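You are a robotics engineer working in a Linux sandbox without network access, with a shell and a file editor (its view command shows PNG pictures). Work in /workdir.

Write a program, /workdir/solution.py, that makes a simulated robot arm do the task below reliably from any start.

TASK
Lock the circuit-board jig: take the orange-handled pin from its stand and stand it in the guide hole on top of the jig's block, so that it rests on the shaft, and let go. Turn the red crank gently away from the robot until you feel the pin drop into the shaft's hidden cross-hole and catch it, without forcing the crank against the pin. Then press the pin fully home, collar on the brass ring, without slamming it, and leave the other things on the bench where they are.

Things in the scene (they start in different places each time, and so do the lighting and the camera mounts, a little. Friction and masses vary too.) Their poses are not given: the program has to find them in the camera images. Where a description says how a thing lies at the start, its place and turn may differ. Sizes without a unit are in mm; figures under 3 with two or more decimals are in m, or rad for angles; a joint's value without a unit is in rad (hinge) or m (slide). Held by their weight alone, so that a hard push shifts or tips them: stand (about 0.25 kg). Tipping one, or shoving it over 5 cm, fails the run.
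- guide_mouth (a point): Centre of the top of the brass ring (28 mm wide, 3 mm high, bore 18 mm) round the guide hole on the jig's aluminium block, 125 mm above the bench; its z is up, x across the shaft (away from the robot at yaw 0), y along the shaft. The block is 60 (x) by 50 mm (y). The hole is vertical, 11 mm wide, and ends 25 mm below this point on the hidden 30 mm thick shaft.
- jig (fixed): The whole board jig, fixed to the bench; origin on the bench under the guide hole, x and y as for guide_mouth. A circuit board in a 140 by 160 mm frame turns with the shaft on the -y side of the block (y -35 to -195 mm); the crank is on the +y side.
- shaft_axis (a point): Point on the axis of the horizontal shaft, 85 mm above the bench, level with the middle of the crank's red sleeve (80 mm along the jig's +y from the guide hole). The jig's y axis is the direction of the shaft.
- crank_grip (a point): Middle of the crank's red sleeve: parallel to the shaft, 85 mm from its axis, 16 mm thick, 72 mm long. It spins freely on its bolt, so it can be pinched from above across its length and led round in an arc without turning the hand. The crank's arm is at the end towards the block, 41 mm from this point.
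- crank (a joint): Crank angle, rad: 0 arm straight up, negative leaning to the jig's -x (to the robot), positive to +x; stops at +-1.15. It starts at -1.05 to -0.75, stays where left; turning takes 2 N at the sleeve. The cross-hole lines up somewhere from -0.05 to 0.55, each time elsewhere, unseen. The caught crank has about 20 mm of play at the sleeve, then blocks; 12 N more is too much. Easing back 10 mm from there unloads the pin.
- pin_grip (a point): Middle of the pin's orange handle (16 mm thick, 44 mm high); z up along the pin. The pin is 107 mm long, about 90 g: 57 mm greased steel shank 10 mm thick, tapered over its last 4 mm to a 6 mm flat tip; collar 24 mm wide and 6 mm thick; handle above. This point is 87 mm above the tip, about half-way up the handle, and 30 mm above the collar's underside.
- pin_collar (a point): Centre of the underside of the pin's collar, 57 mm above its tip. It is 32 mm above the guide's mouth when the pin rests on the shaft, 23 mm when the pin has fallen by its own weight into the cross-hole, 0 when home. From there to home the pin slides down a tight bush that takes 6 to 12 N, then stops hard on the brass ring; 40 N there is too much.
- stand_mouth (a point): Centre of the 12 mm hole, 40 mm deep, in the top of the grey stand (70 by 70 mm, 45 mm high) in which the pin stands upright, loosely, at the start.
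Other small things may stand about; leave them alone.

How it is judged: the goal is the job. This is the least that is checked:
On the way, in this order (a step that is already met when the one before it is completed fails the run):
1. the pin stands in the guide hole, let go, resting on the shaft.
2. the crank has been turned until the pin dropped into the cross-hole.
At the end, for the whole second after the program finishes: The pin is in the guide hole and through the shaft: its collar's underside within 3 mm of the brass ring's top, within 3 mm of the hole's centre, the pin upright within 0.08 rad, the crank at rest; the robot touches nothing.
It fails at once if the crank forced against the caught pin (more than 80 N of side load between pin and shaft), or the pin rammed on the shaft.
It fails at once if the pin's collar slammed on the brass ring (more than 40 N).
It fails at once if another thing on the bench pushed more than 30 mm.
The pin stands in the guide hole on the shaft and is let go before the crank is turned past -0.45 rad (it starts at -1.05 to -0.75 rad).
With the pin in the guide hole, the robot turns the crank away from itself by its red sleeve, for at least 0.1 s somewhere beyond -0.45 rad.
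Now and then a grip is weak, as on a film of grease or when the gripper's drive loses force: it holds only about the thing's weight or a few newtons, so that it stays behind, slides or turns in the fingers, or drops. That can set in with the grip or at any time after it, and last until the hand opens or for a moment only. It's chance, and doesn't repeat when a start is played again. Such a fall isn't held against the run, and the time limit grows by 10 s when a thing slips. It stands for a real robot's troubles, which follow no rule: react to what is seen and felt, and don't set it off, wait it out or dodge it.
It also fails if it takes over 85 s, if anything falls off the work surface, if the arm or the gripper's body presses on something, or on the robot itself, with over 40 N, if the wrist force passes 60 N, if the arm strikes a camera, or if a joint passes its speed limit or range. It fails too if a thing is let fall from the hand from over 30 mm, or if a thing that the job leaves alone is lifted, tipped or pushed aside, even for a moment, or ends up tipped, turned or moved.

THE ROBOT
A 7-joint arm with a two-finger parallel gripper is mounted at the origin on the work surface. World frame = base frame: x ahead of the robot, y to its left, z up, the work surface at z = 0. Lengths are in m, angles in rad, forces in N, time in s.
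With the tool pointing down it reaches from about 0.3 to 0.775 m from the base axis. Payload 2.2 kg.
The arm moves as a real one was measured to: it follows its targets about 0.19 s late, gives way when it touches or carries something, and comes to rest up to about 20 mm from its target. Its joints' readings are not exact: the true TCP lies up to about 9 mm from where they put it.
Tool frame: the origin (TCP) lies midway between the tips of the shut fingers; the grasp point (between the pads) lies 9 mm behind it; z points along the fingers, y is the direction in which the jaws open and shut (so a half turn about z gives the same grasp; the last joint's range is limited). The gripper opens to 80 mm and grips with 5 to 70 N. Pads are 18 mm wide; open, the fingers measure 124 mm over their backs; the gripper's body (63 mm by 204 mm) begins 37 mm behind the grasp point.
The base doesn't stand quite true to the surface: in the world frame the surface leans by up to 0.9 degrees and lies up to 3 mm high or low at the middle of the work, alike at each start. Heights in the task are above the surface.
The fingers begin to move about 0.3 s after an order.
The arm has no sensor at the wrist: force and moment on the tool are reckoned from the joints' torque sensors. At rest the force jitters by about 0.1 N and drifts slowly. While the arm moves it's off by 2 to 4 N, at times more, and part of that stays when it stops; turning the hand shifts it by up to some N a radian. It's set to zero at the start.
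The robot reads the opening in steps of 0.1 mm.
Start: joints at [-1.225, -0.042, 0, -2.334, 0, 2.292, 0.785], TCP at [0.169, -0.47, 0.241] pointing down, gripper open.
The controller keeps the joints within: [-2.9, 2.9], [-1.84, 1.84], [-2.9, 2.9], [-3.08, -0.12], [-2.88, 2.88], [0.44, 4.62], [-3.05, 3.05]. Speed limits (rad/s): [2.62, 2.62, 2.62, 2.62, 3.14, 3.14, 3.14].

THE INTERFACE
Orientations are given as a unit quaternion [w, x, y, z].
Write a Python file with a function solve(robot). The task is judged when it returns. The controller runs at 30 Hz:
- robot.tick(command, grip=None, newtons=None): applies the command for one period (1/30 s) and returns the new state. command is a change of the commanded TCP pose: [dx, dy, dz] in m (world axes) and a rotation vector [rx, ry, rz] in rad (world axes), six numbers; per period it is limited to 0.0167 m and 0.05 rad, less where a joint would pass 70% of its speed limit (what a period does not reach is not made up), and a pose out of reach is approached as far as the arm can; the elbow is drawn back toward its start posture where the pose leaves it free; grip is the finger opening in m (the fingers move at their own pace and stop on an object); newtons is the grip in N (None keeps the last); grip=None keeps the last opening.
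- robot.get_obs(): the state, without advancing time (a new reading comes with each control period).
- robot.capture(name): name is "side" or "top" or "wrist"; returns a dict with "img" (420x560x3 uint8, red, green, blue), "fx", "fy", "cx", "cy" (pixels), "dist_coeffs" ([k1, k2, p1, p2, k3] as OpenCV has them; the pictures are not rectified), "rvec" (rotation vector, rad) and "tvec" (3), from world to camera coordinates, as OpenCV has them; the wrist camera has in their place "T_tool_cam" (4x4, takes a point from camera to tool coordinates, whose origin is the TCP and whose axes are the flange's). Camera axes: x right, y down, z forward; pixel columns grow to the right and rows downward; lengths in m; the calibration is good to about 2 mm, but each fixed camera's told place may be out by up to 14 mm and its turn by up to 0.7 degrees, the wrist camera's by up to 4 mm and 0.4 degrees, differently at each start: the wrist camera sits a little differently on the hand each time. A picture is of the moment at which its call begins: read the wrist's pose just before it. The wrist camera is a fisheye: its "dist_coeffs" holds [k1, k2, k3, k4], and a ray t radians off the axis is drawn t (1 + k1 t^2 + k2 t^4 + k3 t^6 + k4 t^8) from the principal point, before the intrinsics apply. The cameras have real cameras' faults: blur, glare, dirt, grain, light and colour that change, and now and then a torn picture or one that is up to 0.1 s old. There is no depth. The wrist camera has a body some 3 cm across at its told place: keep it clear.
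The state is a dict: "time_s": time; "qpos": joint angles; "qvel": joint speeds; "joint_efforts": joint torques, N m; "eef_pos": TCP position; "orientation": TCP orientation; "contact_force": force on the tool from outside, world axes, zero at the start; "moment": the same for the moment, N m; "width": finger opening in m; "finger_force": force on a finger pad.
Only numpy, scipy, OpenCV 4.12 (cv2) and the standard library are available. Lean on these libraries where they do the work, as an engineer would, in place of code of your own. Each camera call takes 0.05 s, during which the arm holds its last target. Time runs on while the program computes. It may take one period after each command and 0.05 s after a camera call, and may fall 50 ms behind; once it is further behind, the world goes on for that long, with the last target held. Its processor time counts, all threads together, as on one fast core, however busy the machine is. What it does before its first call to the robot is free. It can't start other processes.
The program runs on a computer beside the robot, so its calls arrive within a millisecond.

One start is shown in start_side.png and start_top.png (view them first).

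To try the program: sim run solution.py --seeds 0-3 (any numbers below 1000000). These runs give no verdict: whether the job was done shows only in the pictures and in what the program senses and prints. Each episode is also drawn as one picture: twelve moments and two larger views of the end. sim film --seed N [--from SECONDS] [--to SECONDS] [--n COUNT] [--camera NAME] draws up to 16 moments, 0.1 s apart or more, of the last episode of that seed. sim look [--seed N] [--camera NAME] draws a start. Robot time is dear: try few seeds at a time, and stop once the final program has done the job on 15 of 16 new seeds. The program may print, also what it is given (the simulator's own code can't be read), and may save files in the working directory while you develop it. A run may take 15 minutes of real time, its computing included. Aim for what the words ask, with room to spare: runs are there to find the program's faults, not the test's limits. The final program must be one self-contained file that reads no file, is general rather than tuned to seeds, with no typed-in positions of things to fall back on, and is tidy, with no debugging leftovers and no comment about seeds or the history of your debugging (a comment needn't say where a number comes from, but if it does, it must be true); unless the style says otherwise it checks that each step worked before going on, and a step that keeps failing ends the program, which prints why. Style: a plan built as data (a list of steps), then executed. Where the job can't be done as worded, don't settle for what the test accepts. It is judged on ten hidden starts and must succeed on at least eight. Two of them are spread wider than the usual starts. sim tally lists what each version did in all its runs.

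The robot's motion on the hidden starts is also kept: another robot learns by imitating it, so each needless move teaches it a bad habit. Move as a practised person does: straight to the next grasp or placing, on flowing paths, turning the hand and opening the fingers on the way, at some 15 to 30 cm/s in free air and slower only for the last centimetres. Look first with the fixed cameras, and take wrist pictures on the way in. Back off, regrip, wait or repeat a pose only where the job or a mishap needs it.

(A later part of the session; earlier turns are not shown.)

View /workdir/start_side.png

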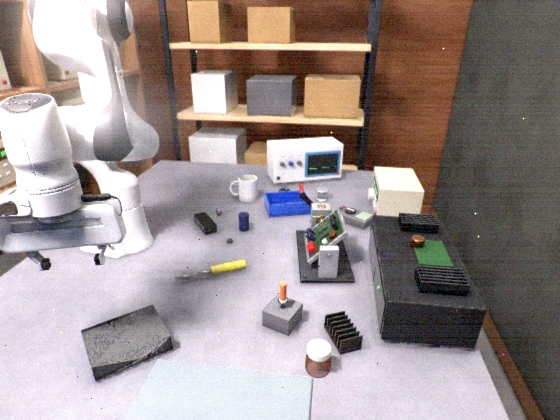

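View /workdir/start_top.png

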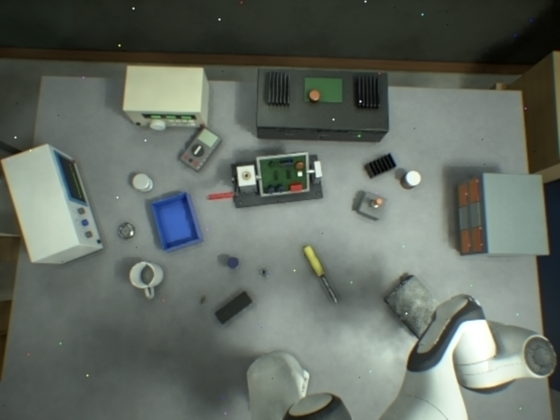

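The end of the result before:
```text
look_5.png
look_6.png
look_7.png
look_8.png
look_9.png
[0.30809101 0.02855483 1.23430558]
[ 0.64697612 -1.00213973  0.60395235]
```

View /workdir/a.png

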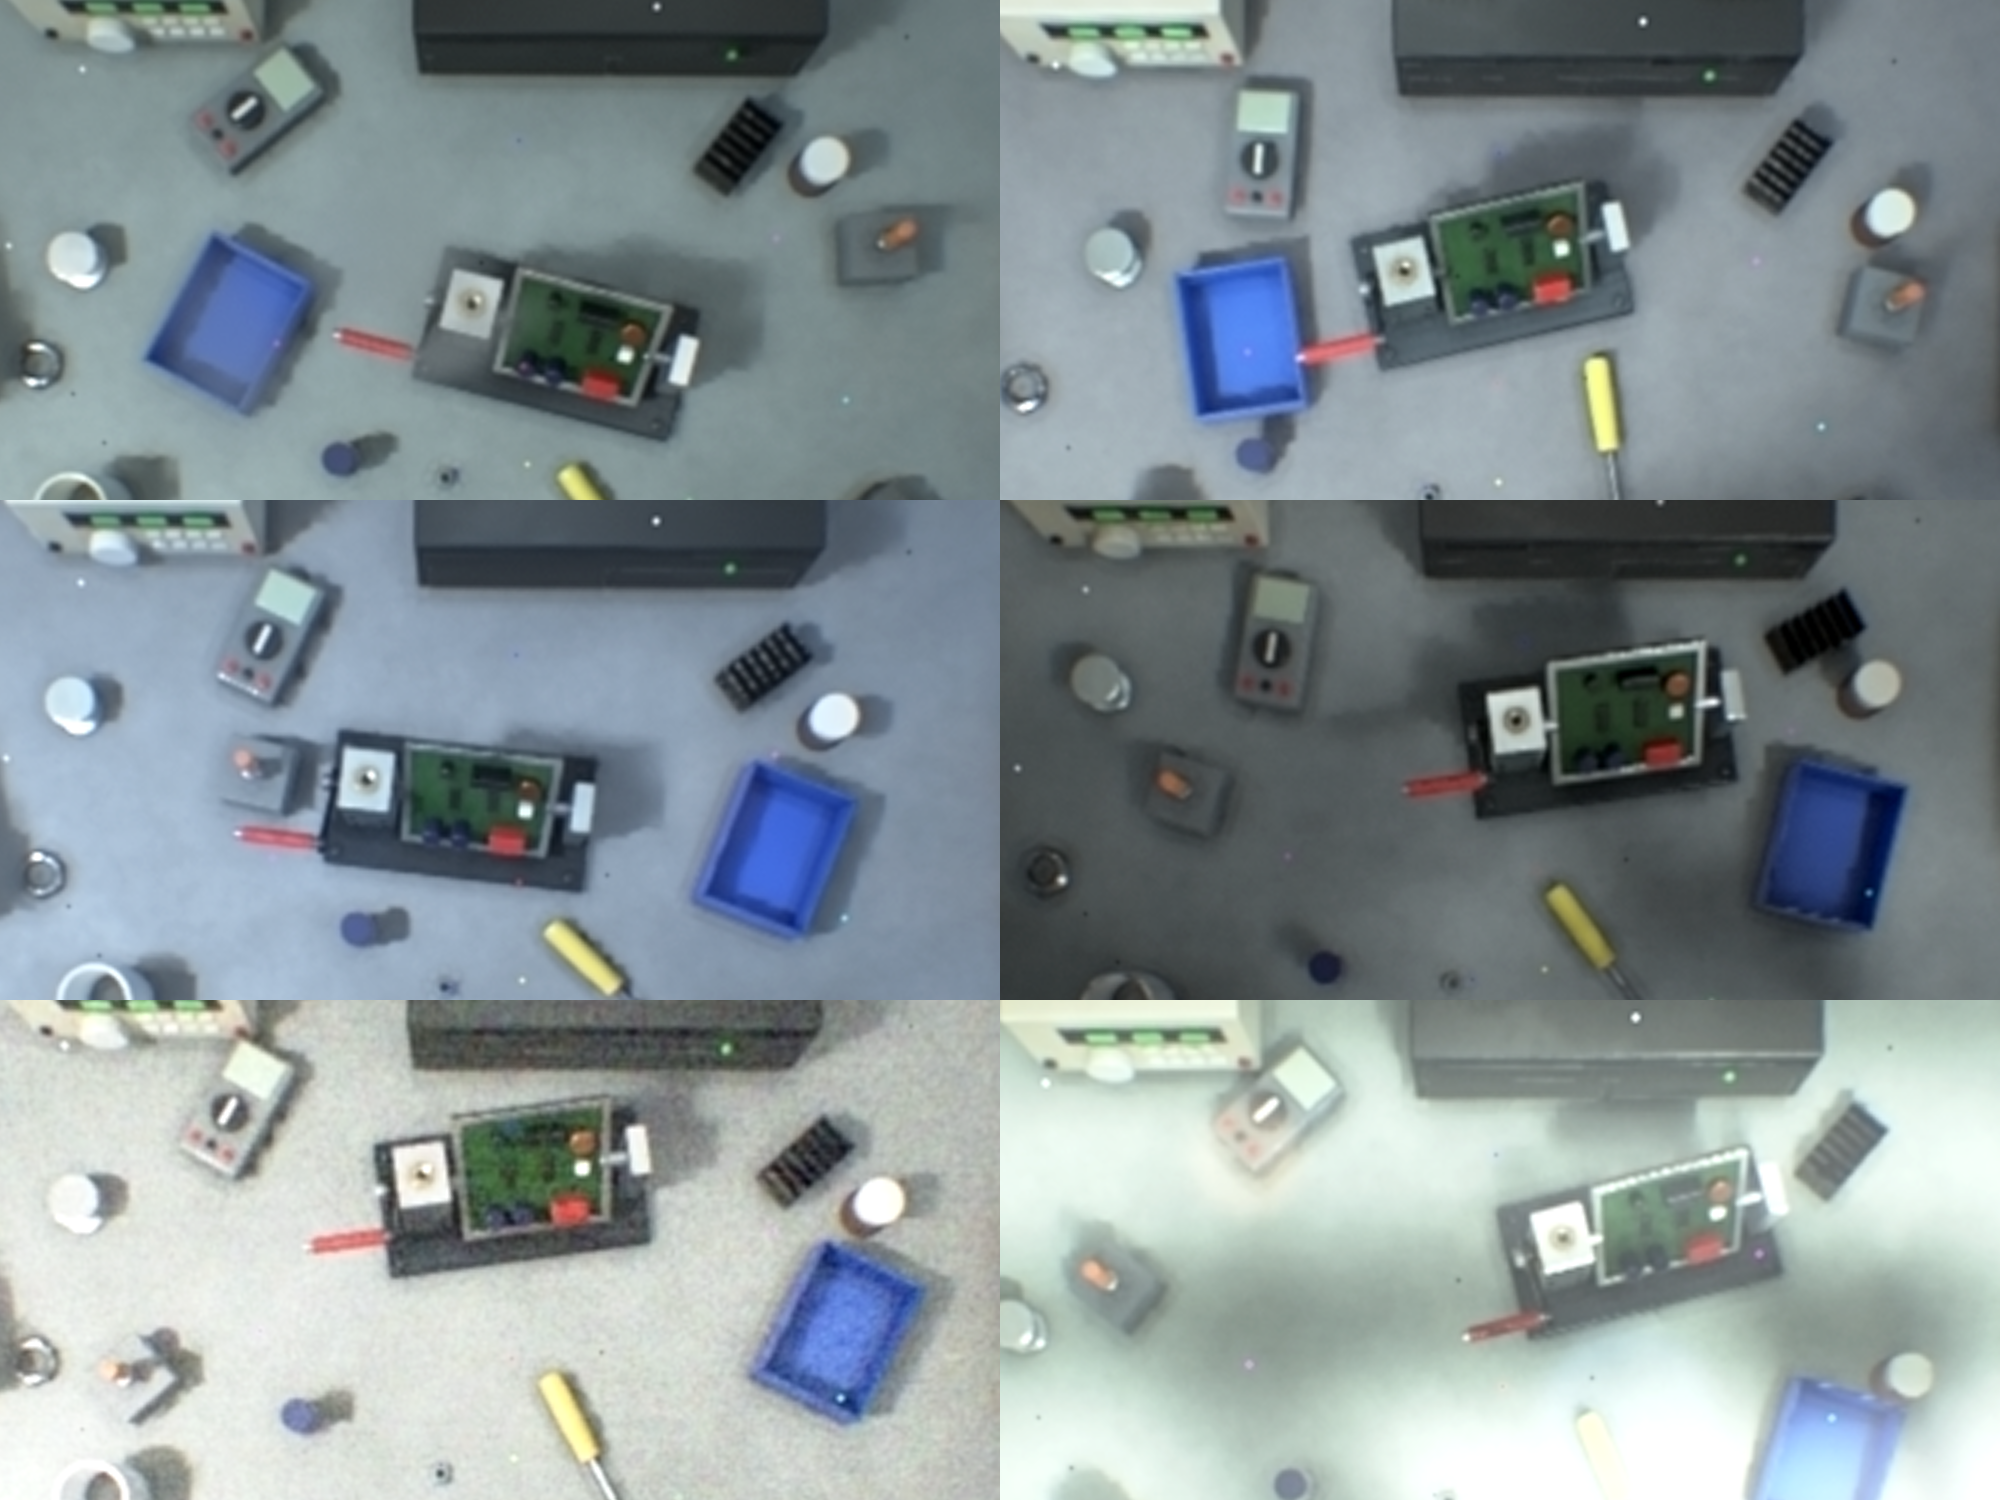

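```bash
cd /workdir; cat > v2.py <<'E'
import cv2,numpy as np,pickle
D=[pickle.load(open(f'd/cap{s}.pkl','rb')) for s in range(20)]
I=[cv2.resize(d['wrist'][0]['img'][240:320,140:400,::-1],None,fx=3,fy=3,interpolation=cv2.INTER_CUBIC) for d in D[:12]]
cv2.imwrite('a.png',np.vstack([np.hstack(I[i:i+2]) for i in range(0,12,2)]))
I=[np.median([c['img'] for c in d['top']],0).astype('u1')[90:300,90:490,::-1] for d in D]
cv2.imwrite('b.png',np.vstack([np.hstack(I[i:i+4]) for i in range(0,20,4)]))
I=[d['side'][0]['img'][150:400,130:450,::-1] for d in D]
cv2.imwrite('c.png',np.vstack([np.hstack(I[i:i+5]) for i in range(0,20,5)]))
print([np.round(d['wrist'][0]['T_tool_cam'],4)[:3,3].tolist() for d in D[:6]])
E
python3 v2.py; ls pics | grep -v look | head -3
```

View /workdir/a.png

View /workdir/b.png

View /workdir/c.png

```text
[[0.0674, 0.0128, -0.0911], [0.0674, 0.0128, -0.0911], [0.0674, 0.0128, -0.0911], [0.0674, 0.0128, -0.0911], [0.0674, 0.0128, -0.0911], [0.0674, 0.0128, -0.0911]]
```

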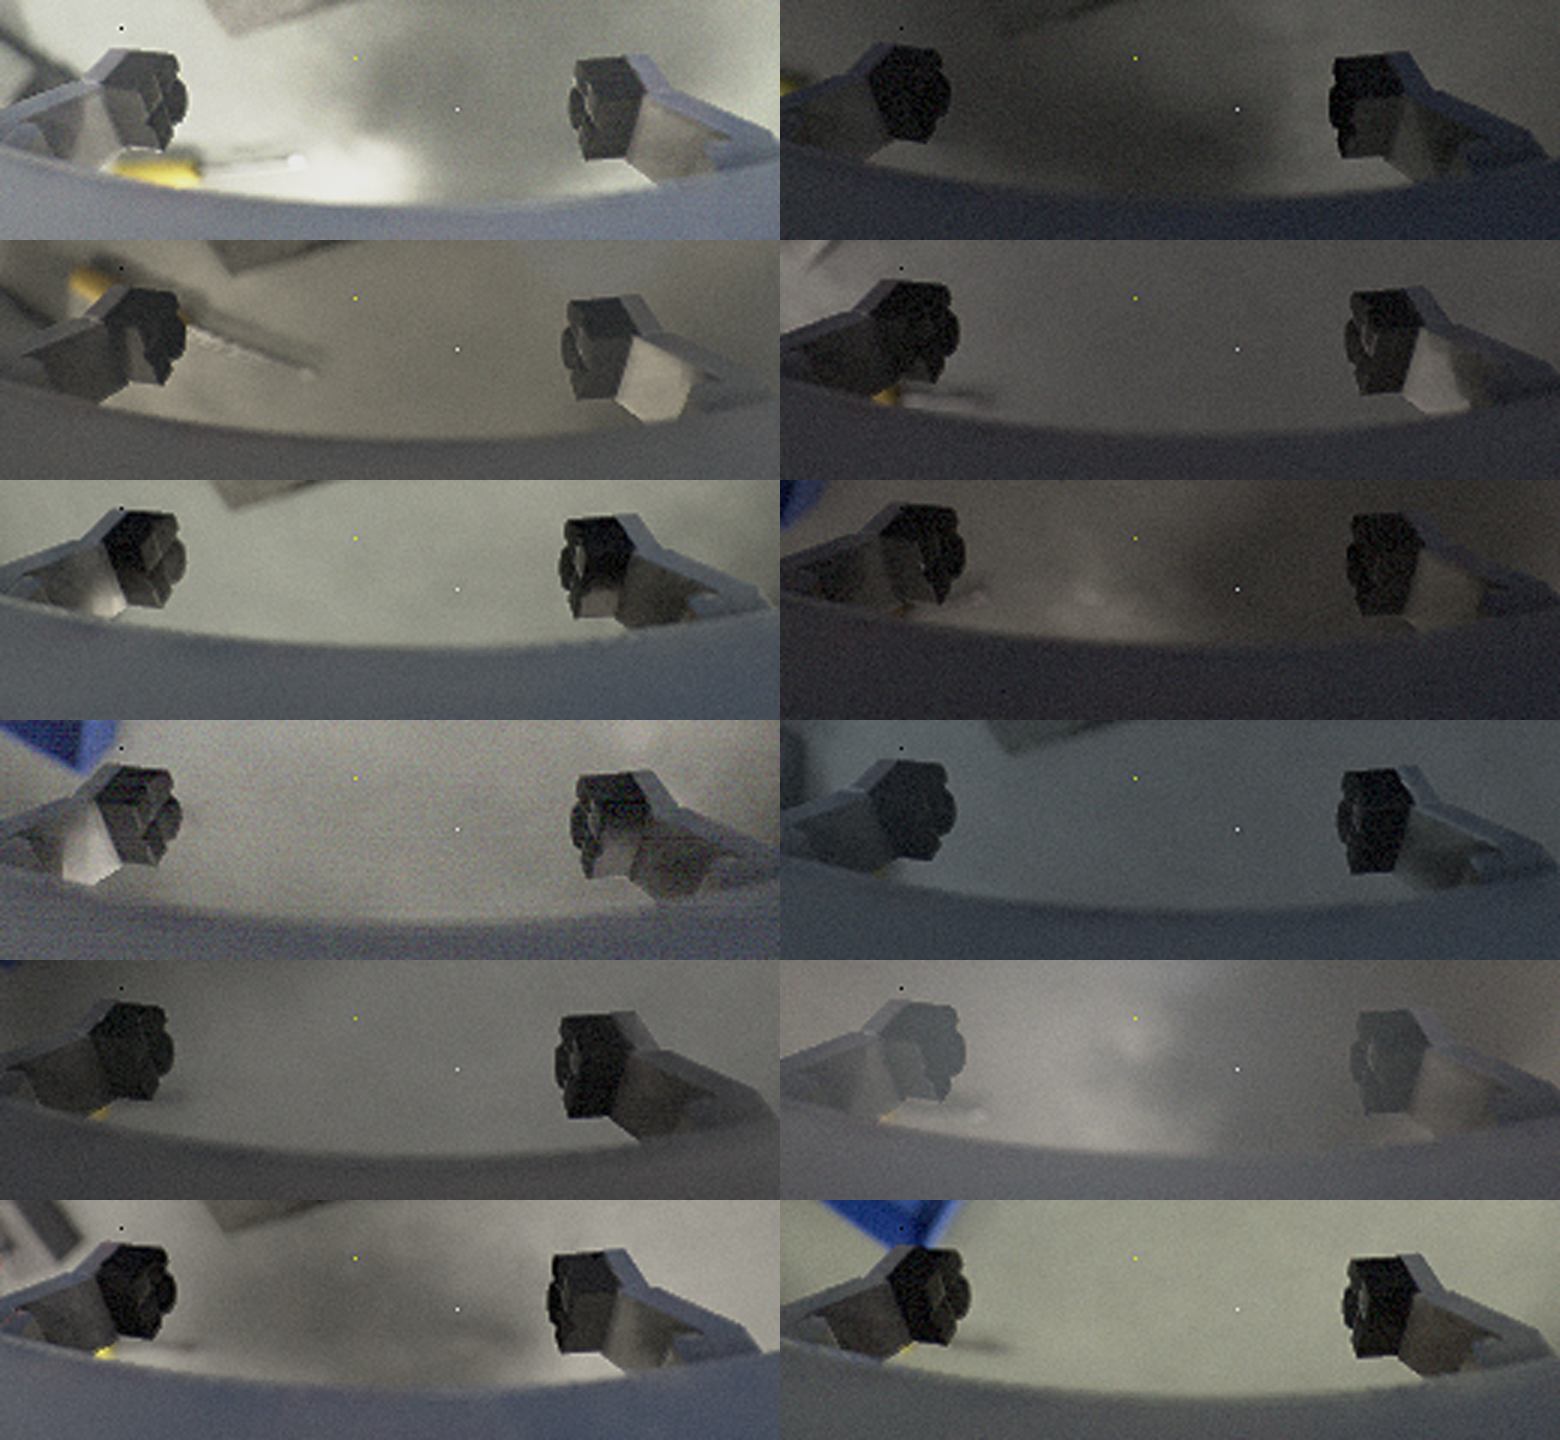

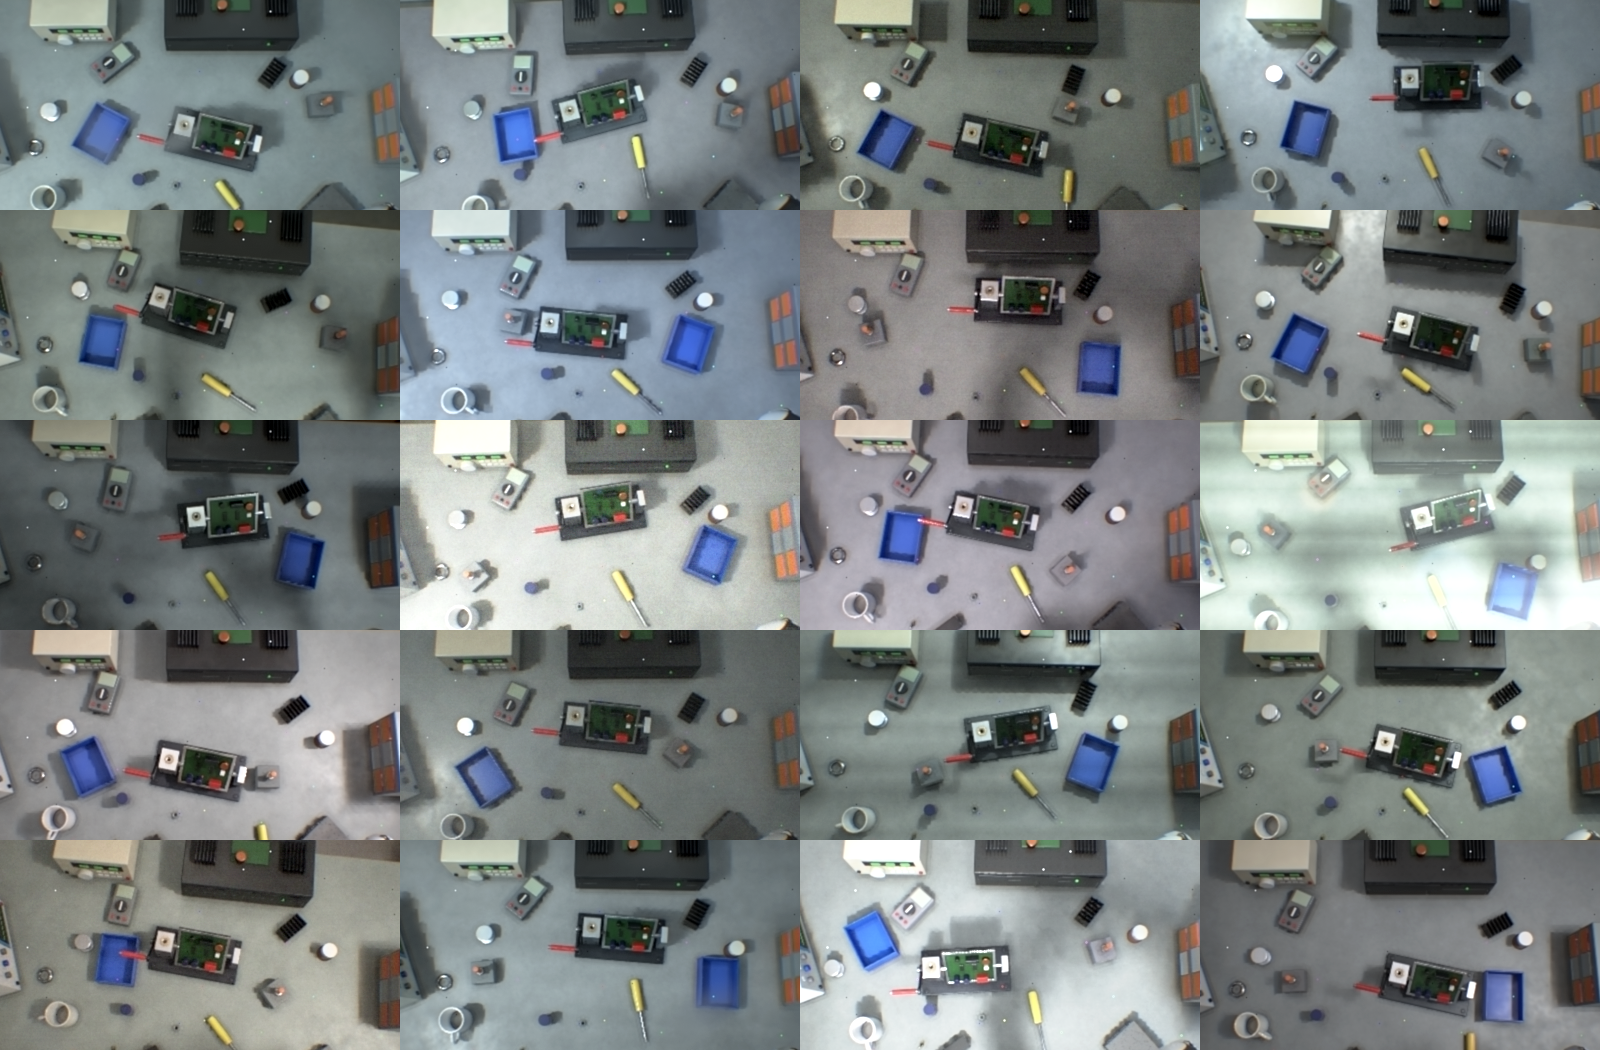

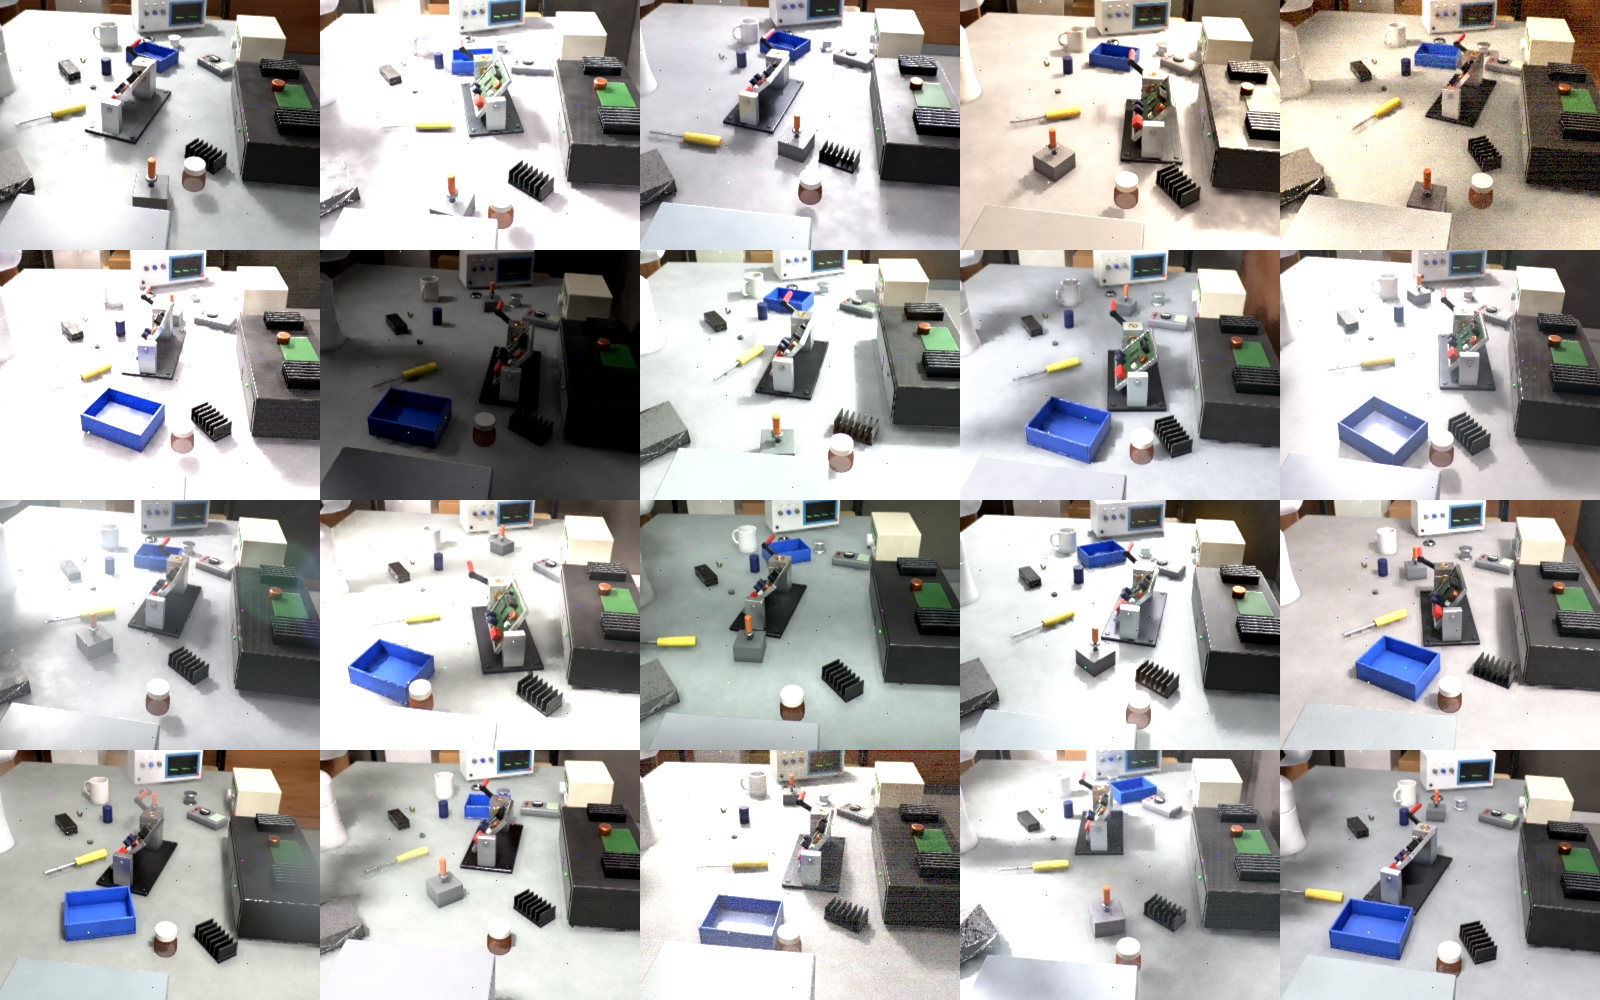

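```bash
cd /workdir; cat > p_head.py <<'E'
import cv2
import numpy as np
from scipy import ndimage
from scipy.interpolate import BSpline
from scipy.optimize import least_squares
from scipy.spatial.transform import Rotation

cv2.setNumThreads(1)

# The jig and the pin, in metres.
MOUTH_Z, BLOCK_Z, AXIS_Z, SHAFT_DEPTH = 0.125, 0.122, 0.085, 0.025
BLOCK_HALF = (0.030, 0.025)
RING_R, BORE_R, HOLE_R = 0.014, 0.009, 0.0055
CRANK_R, SLEEVE_Y, SLEEVE_HALF, SLEEVE_R = 0.085, 0.080, 0.036, 0.008
SHANK_R, COLLAR_R, HANDLE_R = 0.005, 0.012, 0.008
COLLAR_H, HANDLE_H, GRIP_H, PIN_H = 0.057, 0.063, 0.087, 0.107   # above the pin's tip
STAND_Z, STAND_TIP_Z = 0.045, 0.005

PAD_BACK = 0.009        # from the TCP back to the grasp point
DT = 1 / 30
UP = np.array([0.0, 0.0, 1.0])


class StepFailed(Exception):
    """A step did not work; `resume` names the step to go on from (default: the same)."""

    def __init__(self, why, resume=None):
        super().__init__(why)
        self.resume = resume


def unit(v):
    return v / np.maximum(np.linalg.norm(v, axis=-1, keepdims=True), 1e-12)


def about_z(yaw):
    return Rotation.from_euler("z", yaw).as_matrix()


# ---------------------------------------------------------------- cameras

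class View:
    """A picture and its camera model. Wrist pictures need the tool pose (R, p)."""

    def __init__(self, shot, tool=None):
        self.img = shot["img"].astype(np.float32)
        self.K = np.array([[shot["fx"], 0, shot["cx"]], [0, shot["fy"], shot["cy"]], [0, 0, 1.0]])
        self.dist = np.array(shot["dist_coeffs"], float)
        self.tool = tool
        if tool is None:
            self.R = Rotation.from_rotvec(np.ravel(shot["rvec"])).as_matrix().T
            self.eye = -self.R @ np.ravel(shot["tvec"])
        else:
            mount = np.array(shot["T_tool_cam"])
            self.R = tool[0] @ mount[:3, :3]
            self.eye = tool[0] @ mount[:3, 3] + tool[1]

    def project(self, points):
        local = ((points - self.eye) @ self.R).reshape(-1, 1, 3)
        if self.tool is None:
            uv = cv2.projectPoints(local, np.zeros(3), np.zeros(3), self.K, self.dist)[0]
        else:
            flat = local[..., :2] / np.maximum(local[..., 2:], 1e-3)
            uv = cv2.fisheye.distortPoints(flat, self.K, self.dist)
        return uv.reshape(np.shape(points)[:-1] + (2,))

    def at_pixels(self, uv):
        return cv2.remap(self.img, uv.astype(np.float32), None, cv2.INTER_LINEAR,
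                         borderMode=cv2.BORDER_REPLICATE)

    def at(self, grid):
        """The colours seen at a 2-d grid of world points."""
        return self.at_pixels(self.project(grid))


def level_grid(centre, half_x, half_y, step, yaw=0.0):
    """A horizontal grid of points round a centre; its rows run along x."""
    nx, ny = round(half_x / step), round(half_y / step)
    x, y = np.mgrid[-nx:nx + 1, -ny:ny + 1] * step
    return centre + np.dstack([x, y, 0 * x]) @ about_z(yaw).T


def balanced(img):
    """The picture with the grey bench made neutral."""
    pixels = img[::2, ::2].reshape(-1, 3) + 2
    unclipped = pixels[pixels.max(1) < 250]
    pixels = unclipped if len(unclipped) > 50 else pixels
    return img / np.median(pixels / pixels.mean(1, keepdims=True), axis=0).clip(0.8, 1.25)


def redness(img):
    r, g, b = np.moveaxis(img, -1, 0)
    return np.maximum(r - np.maximum(g, b), 0) / (r + 25)


def orangeness(img):
    r, g, b = np.moveaxis(img, -1, 0)
    return np.maximum(np.minimum(r - b, 2 * (r - g)), 0) / (r + 25)


def match(image, template, floor):
    """Normalised correlation, same size as the image; contrast under `floor` scores low."""
    template = (template - template.mean()).astype(np.float32)
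    size = template.shape[::-1]
    variance = cv2.blur(image * image, size) - cv2.blur(image, size) ** 2
    score = cv2.filter2D(image, -1, template / (template.std() * template.size))
    return score / np.sqrt(np.maximum(variance, 0) + floor ** 2)


def peak(score):
    return np.unravel_index(np.argmax(score), score.shape)


def block_template(step):
    x, y, _ = np.moveaxis(level_grid(0, 0.038, 0.032, step), -1, 0)
    radius = np.hypot(x, y)
    top = (abs(x) < BLOCK_HALF[0]) & (abs(y) < BLOCK_HALF[1])
    return cv2.GaussianBlur(top - 0.3 * (radius < RING_R) - 0.6 * (radius < HOLE_R), (0, 0), 1.0)


def sleeve_template(step):
    x, y, _ = np.moveaxis(level_grid(0, 0.020, 0.048, step), -1, 0)
    return cv2.GaussianBlur(1.0 * (abs(x) < SLEEVE_R) * (abs(y) < SLEEVE_HALF), (0, 0), 1.0)


class Jig:
    """Where the jig is: the guide's mouth, the turn about z, and the crank's angle."""

    def __init__(self, mouth, yaw, crank):
        self.mouth, self.yaw, self.crank = mouth, yaw, crank

    def world(self, local):
        return self.mouth + np.asarray(local) @ about_z(self.yaw).T

    def local(self, world):
        return (world - self.mouth) @ about_z(self.yaw)

    def sleeve(self, angle, y=SLEEVE_Y):
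        return self.world([CRANK_R * np.sin(angle), y, AXIS_Z - MOUTH_Z + CRANK_R * np.cos(angle)])


REACH_CENTRE = np.array([0.54, 0.0, 0.0])      # middle of the band the arm can reach


def find_jig(top):
    """Match the bright block and the red sleeve beside it in the top picture."""
    step = 0.003
    grid = level_grid(REACH_CENTRE + MOUTH_Z * UP, 0.3, 0.45, step)
    flat = balanced(top.at(grid))
    layers = np.dstack([flat.mean(2), redness(flat), grid[..., :2]]).astype(np.float32)
    size = layers.shape[1::-1]
    best, jig = 1.0, None
    for yaw in np.arange(-0.8, 0.81, 0.04):
        turn = cv2.getRotationMatrix2D((size[0] / 2, size[1] / 2), -np.degrees(yaw), 1)
        grey, red, x, y = cv2.split(cv2.warpAffine(layers, turn, size, borderMode=cv2.BORDER_REPLICATE))
        block = match(grey, block_template(step), 8)
        sleeve = match(red, sleeve_template(step), 0.03)
        for rows in range(17, 28):
            score = block + np.roll(sleeve, (rows, -round(SLEEVE_Y / step)), (0, 1))
            at = peak(score)
            if score[at] > best:
                best = score[at]
                jig = Jig(np.array([x[at], y[at], MOUTH_Z]), yaw, -np.arcsin(rows * step / CRANK_R))
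    if jig is not None: jig.score = best  #DBG
    return jig


def find_pin(top, side, jig):
    """Places that may be the standing pin's grip point, likeliest first."""
    step = 0.003
    grid = level_grid(REACH_CENTRE + (STAND_TIP_Z + GRIP_H) * UP, 0.3, 0.55, step)
    flat = cv2.GaussianBlur(balanced(top.at(grid)), (0, 0), 1.0)
    orange = orangeness(flat)
    blob = cv2.GaussianBlur(orange, (0, 0), 1.5)
    radius = np.linalg.norm(level_grid(0, 0.036, 0.036, step), axis=2)
    ring = ((radius > 0.024) & (radius < 0.036)).astype(np.float32)
    colour = np.ptp(flat, axis=2) / (flat.max(2) + 25)
    lone = blob - cv2.filter2D(colour, -1, ring / ring.sum())
    x, y, _ = np.moveaxis(jig.local(grid), -1, 0)
    on_jig = (abs(x) < 0.085) & (y > -0.215) & (y < 0.045)
    on_sleeve = (abs(x - CRANK_R * np.sin(jig.crank) - 0.008) < 0.025) & (y > 0) & (y < 0.130)
    in_reach = abs(np.hypot(grid[..., 0], grid[..., 1]) - REACH_CENTRE[0]) < 0.25
    peaks = (blob == ndimage.maximum_filter(blob, 9)) & (lone > 0.03) & in_reach & ~on_jig & ~on_sleeve
    found = []
    for i, j in np.argwhere(peaks):
        r, g, b = flat[i, j]
        hue_fits = np.clip((g - b) / (r - b + 1) / 0.15, 0.3, 1)
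        bar = handle_match(side, grid[i, j], 0.03, 0.002)[0]
        found.append((hue_fits * min(lone[i, j], 0.25) * (0.3 + max(bar, 0.3) ** 2), grid[i, j]))
    found.sort(key=lambda item: -item[0])
    print("cands", [(round(float(s), 3), p[:2].round(3).tolist()) for s, p in found[:3]])  #DBG
    return [place for _, place in found]


def handle_match(view, grip, reach, step):
    """Best match (score, point) for an upright orange handle within `reach` of a point."""
    across = unit(np.cross(UP, grip - view.eye))
    v, u, _ = np.moveaxis(level_grid(0, reach + 0.032, reach + 0.02, step), -1, 0)
    grid = grip + u[..., None] * across + v[..., None] * UP
    tv, tu, _ = np.moveaxis(level_grid(0, 0.032, 0.02, step), -1, 0)
    bar = 1.0 * (abs(tu) < HANDLE_R) * (abs(tv) < 0.024)
    score = match(orangeness(balanced(view.at(grid))), bar, 0.04)
    score[(abs(u) > reach) | (abs(v) > reach)] = 0
    return score.max(), grid[peak(score)]

E
cat > t1.py <<'E'
exec(open('p_head.py').read())
import pickle,time
I=[]
for s in range(20):
    d=pickle.load(open(f'd/cap{s}.pkl','rb'))
    top=View(dict(d['top'][0],img=np.median([c['img'] for c in d['top']],0))); side=View(d['side'][0])
    t=time.time(); j=find_jig(top); t1=time.time(); P=find_pin(top,side,j)
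    print(s,j.mouth.round(3),round(j.yaw,2),round(j.crank,2),round(j.score,2),j.local(P[0]).round(3),round(t1-t,2),round(time.time()-t1,2))
    im=top.img.astype('u1')[...,::-1].copy()
    for p in (j.mouth,j.sleeve(j.crank),P[0]): cv2.circle(im,tuple(top.project(p).round().astype(int).tolist()),6,(0,255,0),1)
    I.append(im[90:300,90:490])
cv2.imwrite('b.png',np.vstack([np.hstack(I[i:i+4]) for i in range(0,20,4)]))
E
python3 t1.py
```

View /workdir/b.png

```text
cands [(0.269, [0.573, -0.411]), (0.036, [0.657, -0.357]), (0.032, [0.456, 0.483])]
0 [0.497 0.029 0.125] -0.24 -0.83 1.82 [ 0.178 -0.41  -0.033] 0.32 0.07
cands [(0.204, [0.513, -0.42]), (0.097, [0.558, -0.549]), (0.093, [0.411, -0.549])]
1 [0.529 0.096 0.125] 0.24 -0.78 1.85 [-0.138 -0.497 -0.033] 0.3 0.05
cands [(0.269, [0.573, -0.24]), (0.055, [0.591, -0.342]), (0.037, [0.309, -0.234])]
2 [0.478 0.071 0.125] -0.2 -0.74 1.88 [ 0.155 -0.286 -0.033] 0.3 0.06
cands [(0.283, [0.405, -0.318]), (0.049, [0.381, -0.081]), (0.026, [0.633, 0.402])]
3 [ 0.619 -0.024  0.125] 0.04 -0.78 1.86 [-0.226 -0.285 -0.033] 0.29 0.05
cands [(0.262, [0.537, -0.432]), (0.076, [0.606, -0.345]), (0.058, [0.408, -0.549])]
4 [0.594 0.132 0.125] -0.24 -1.01 1.84 [ 0.079 -0.562 -0.033] 0.29 0.05
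cands [(0.162, [0.549, 0.261]), (0.057, [0.405, -0.549]), (0.05, [0.321, -0.111])]
5 [0.521 0.134 0.125] -0.08 -0.89 1.85 [ 0.018  0.129 -0.033] 0.29 0.05
cands [(0.236, [0.51, 0.384]), (0.059, [0.555, -0.315]), (0.028, [0.642, -0.264])]
6 [0.627 0.012 0.125] -0.04 -0.78 1.77 [-0.132  0.367 -0.033] 0.29 0.06
cands [(0.28, [0.516, -0.438]), (0.053, [0.612, -0.396]), (0.04, [0.642, -0.306])]
7 [ 0.528 -0.001  0.125] -0.12 -0.83 1.87 [ 0.041 -0.435 -0.033] 0.29 0.05
cands [(0.234, [0.525, 0.339]), (0.04, [0.603, -0.354]), (0.038, [0.417, -0.549])]
8 [ 0.579 -0.015  0.125] 0.16 -0.64 1.8 [ 0.003  0.358 -0.033] 0.29 0.05
cands [(0.134, [0.435, 0.393]), (0.075, [0.24, -0.549]), (0.058, [0.432, -0.549])]
9 [0.624 0.08  0.125] 0.12 -0.74 1.85 [-0.15   0.334 -0.033] 0.28 0.05
cands [(0.187, [0.408, -0.237]), (0.068, [0.552, -0.549]), (0.062, [0.414, -0.549])]
10 [0.582 0.094 0.125] -0.16 -0.78 1.77 [-0.119 -0.354 -0.033] 0.29 0.06
cands [(0.238, [0.534, 0.414]), (0.029, [0.336, -0.111]), (0.023, [0.687, 0.279])]
11 [ 0.562 -0.063  0.125] 0.28 -0.95 1.76 [ 0.105  0.466 -0.033] 0.3 0.04
cands [(0.201, [0.438, -0.228]), (0.082, [0.429, -0.549]), (0.077, [0.546, -0.549])]
12 [0.477 0.083 0.125] -0.2 -0.74 1.86 [ 0.024 -0.313 -0.033] 0.27 0.07
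cands [(0.274, [0.516, -0.258]), (0.063, [0.429, -0.549]), (0.041, [0.603, -0.372])]
13 [0.615 0.076 0.125] -0.12 -0.74 1.86 [-0.059 -0.343 -0.033] 0.28 0.05
cands [(0.135, [0.423, 0.216]), (0.064, [0.417, -0.549]), (0.02, [0.594, -0.399])]
14 [0.542 0.052 0.125] 0.2 -0.95 1.83 [-0.084  0.184 -0.033] 0.3 0.05
cands [(0.224, [0.507, 0.249]), (0.039, [0.24, 0.441]), (0.039, [0.657, -0.279])]
15 [0.519 0.055 0.125] -0.24 -0.74 1.86 [-0.058  0.186 -0.033] 0.3 0.05
cands [(0.207, [0.453, -0.261]), (0.05, [0.573, -0.372]), (0.047, [0.321, 0.378])]
16 [0.559 0.104 0.125] -0.04 -0.74 1.89 [-0.091 -0.369 -0.033] 0.29 0.07
cands [(0.221, [0.456, 0.387]), (0.097, [0.405, -0.549]), (0.097, [0.552, -0.549])]
17 [0.583 0.045 0.125] -0.08 -0.95 1.86 [-0.154  0.331 -0.033] 0.29 0.05
cands [(0.231, [0.543, -0.318]), (0.096, [0.555, -0.549]), (0.085, [0.42, -0.549])]
18 [0.46  0.213 0.125] 0.08 -0.89 1.79 [ 0.04  -0.536 -0.033] 0.3 0.05
cands [(0.233, [0.468, 0.327]), (0.097, [0.429, -0.549]), (0.076, [0.24, -0.549])]
19 [ 0.484 -0.004  0.125] -0.2 -0.83 1.86 [-0.081  0.321 -0.033] 0.3 0.07
```

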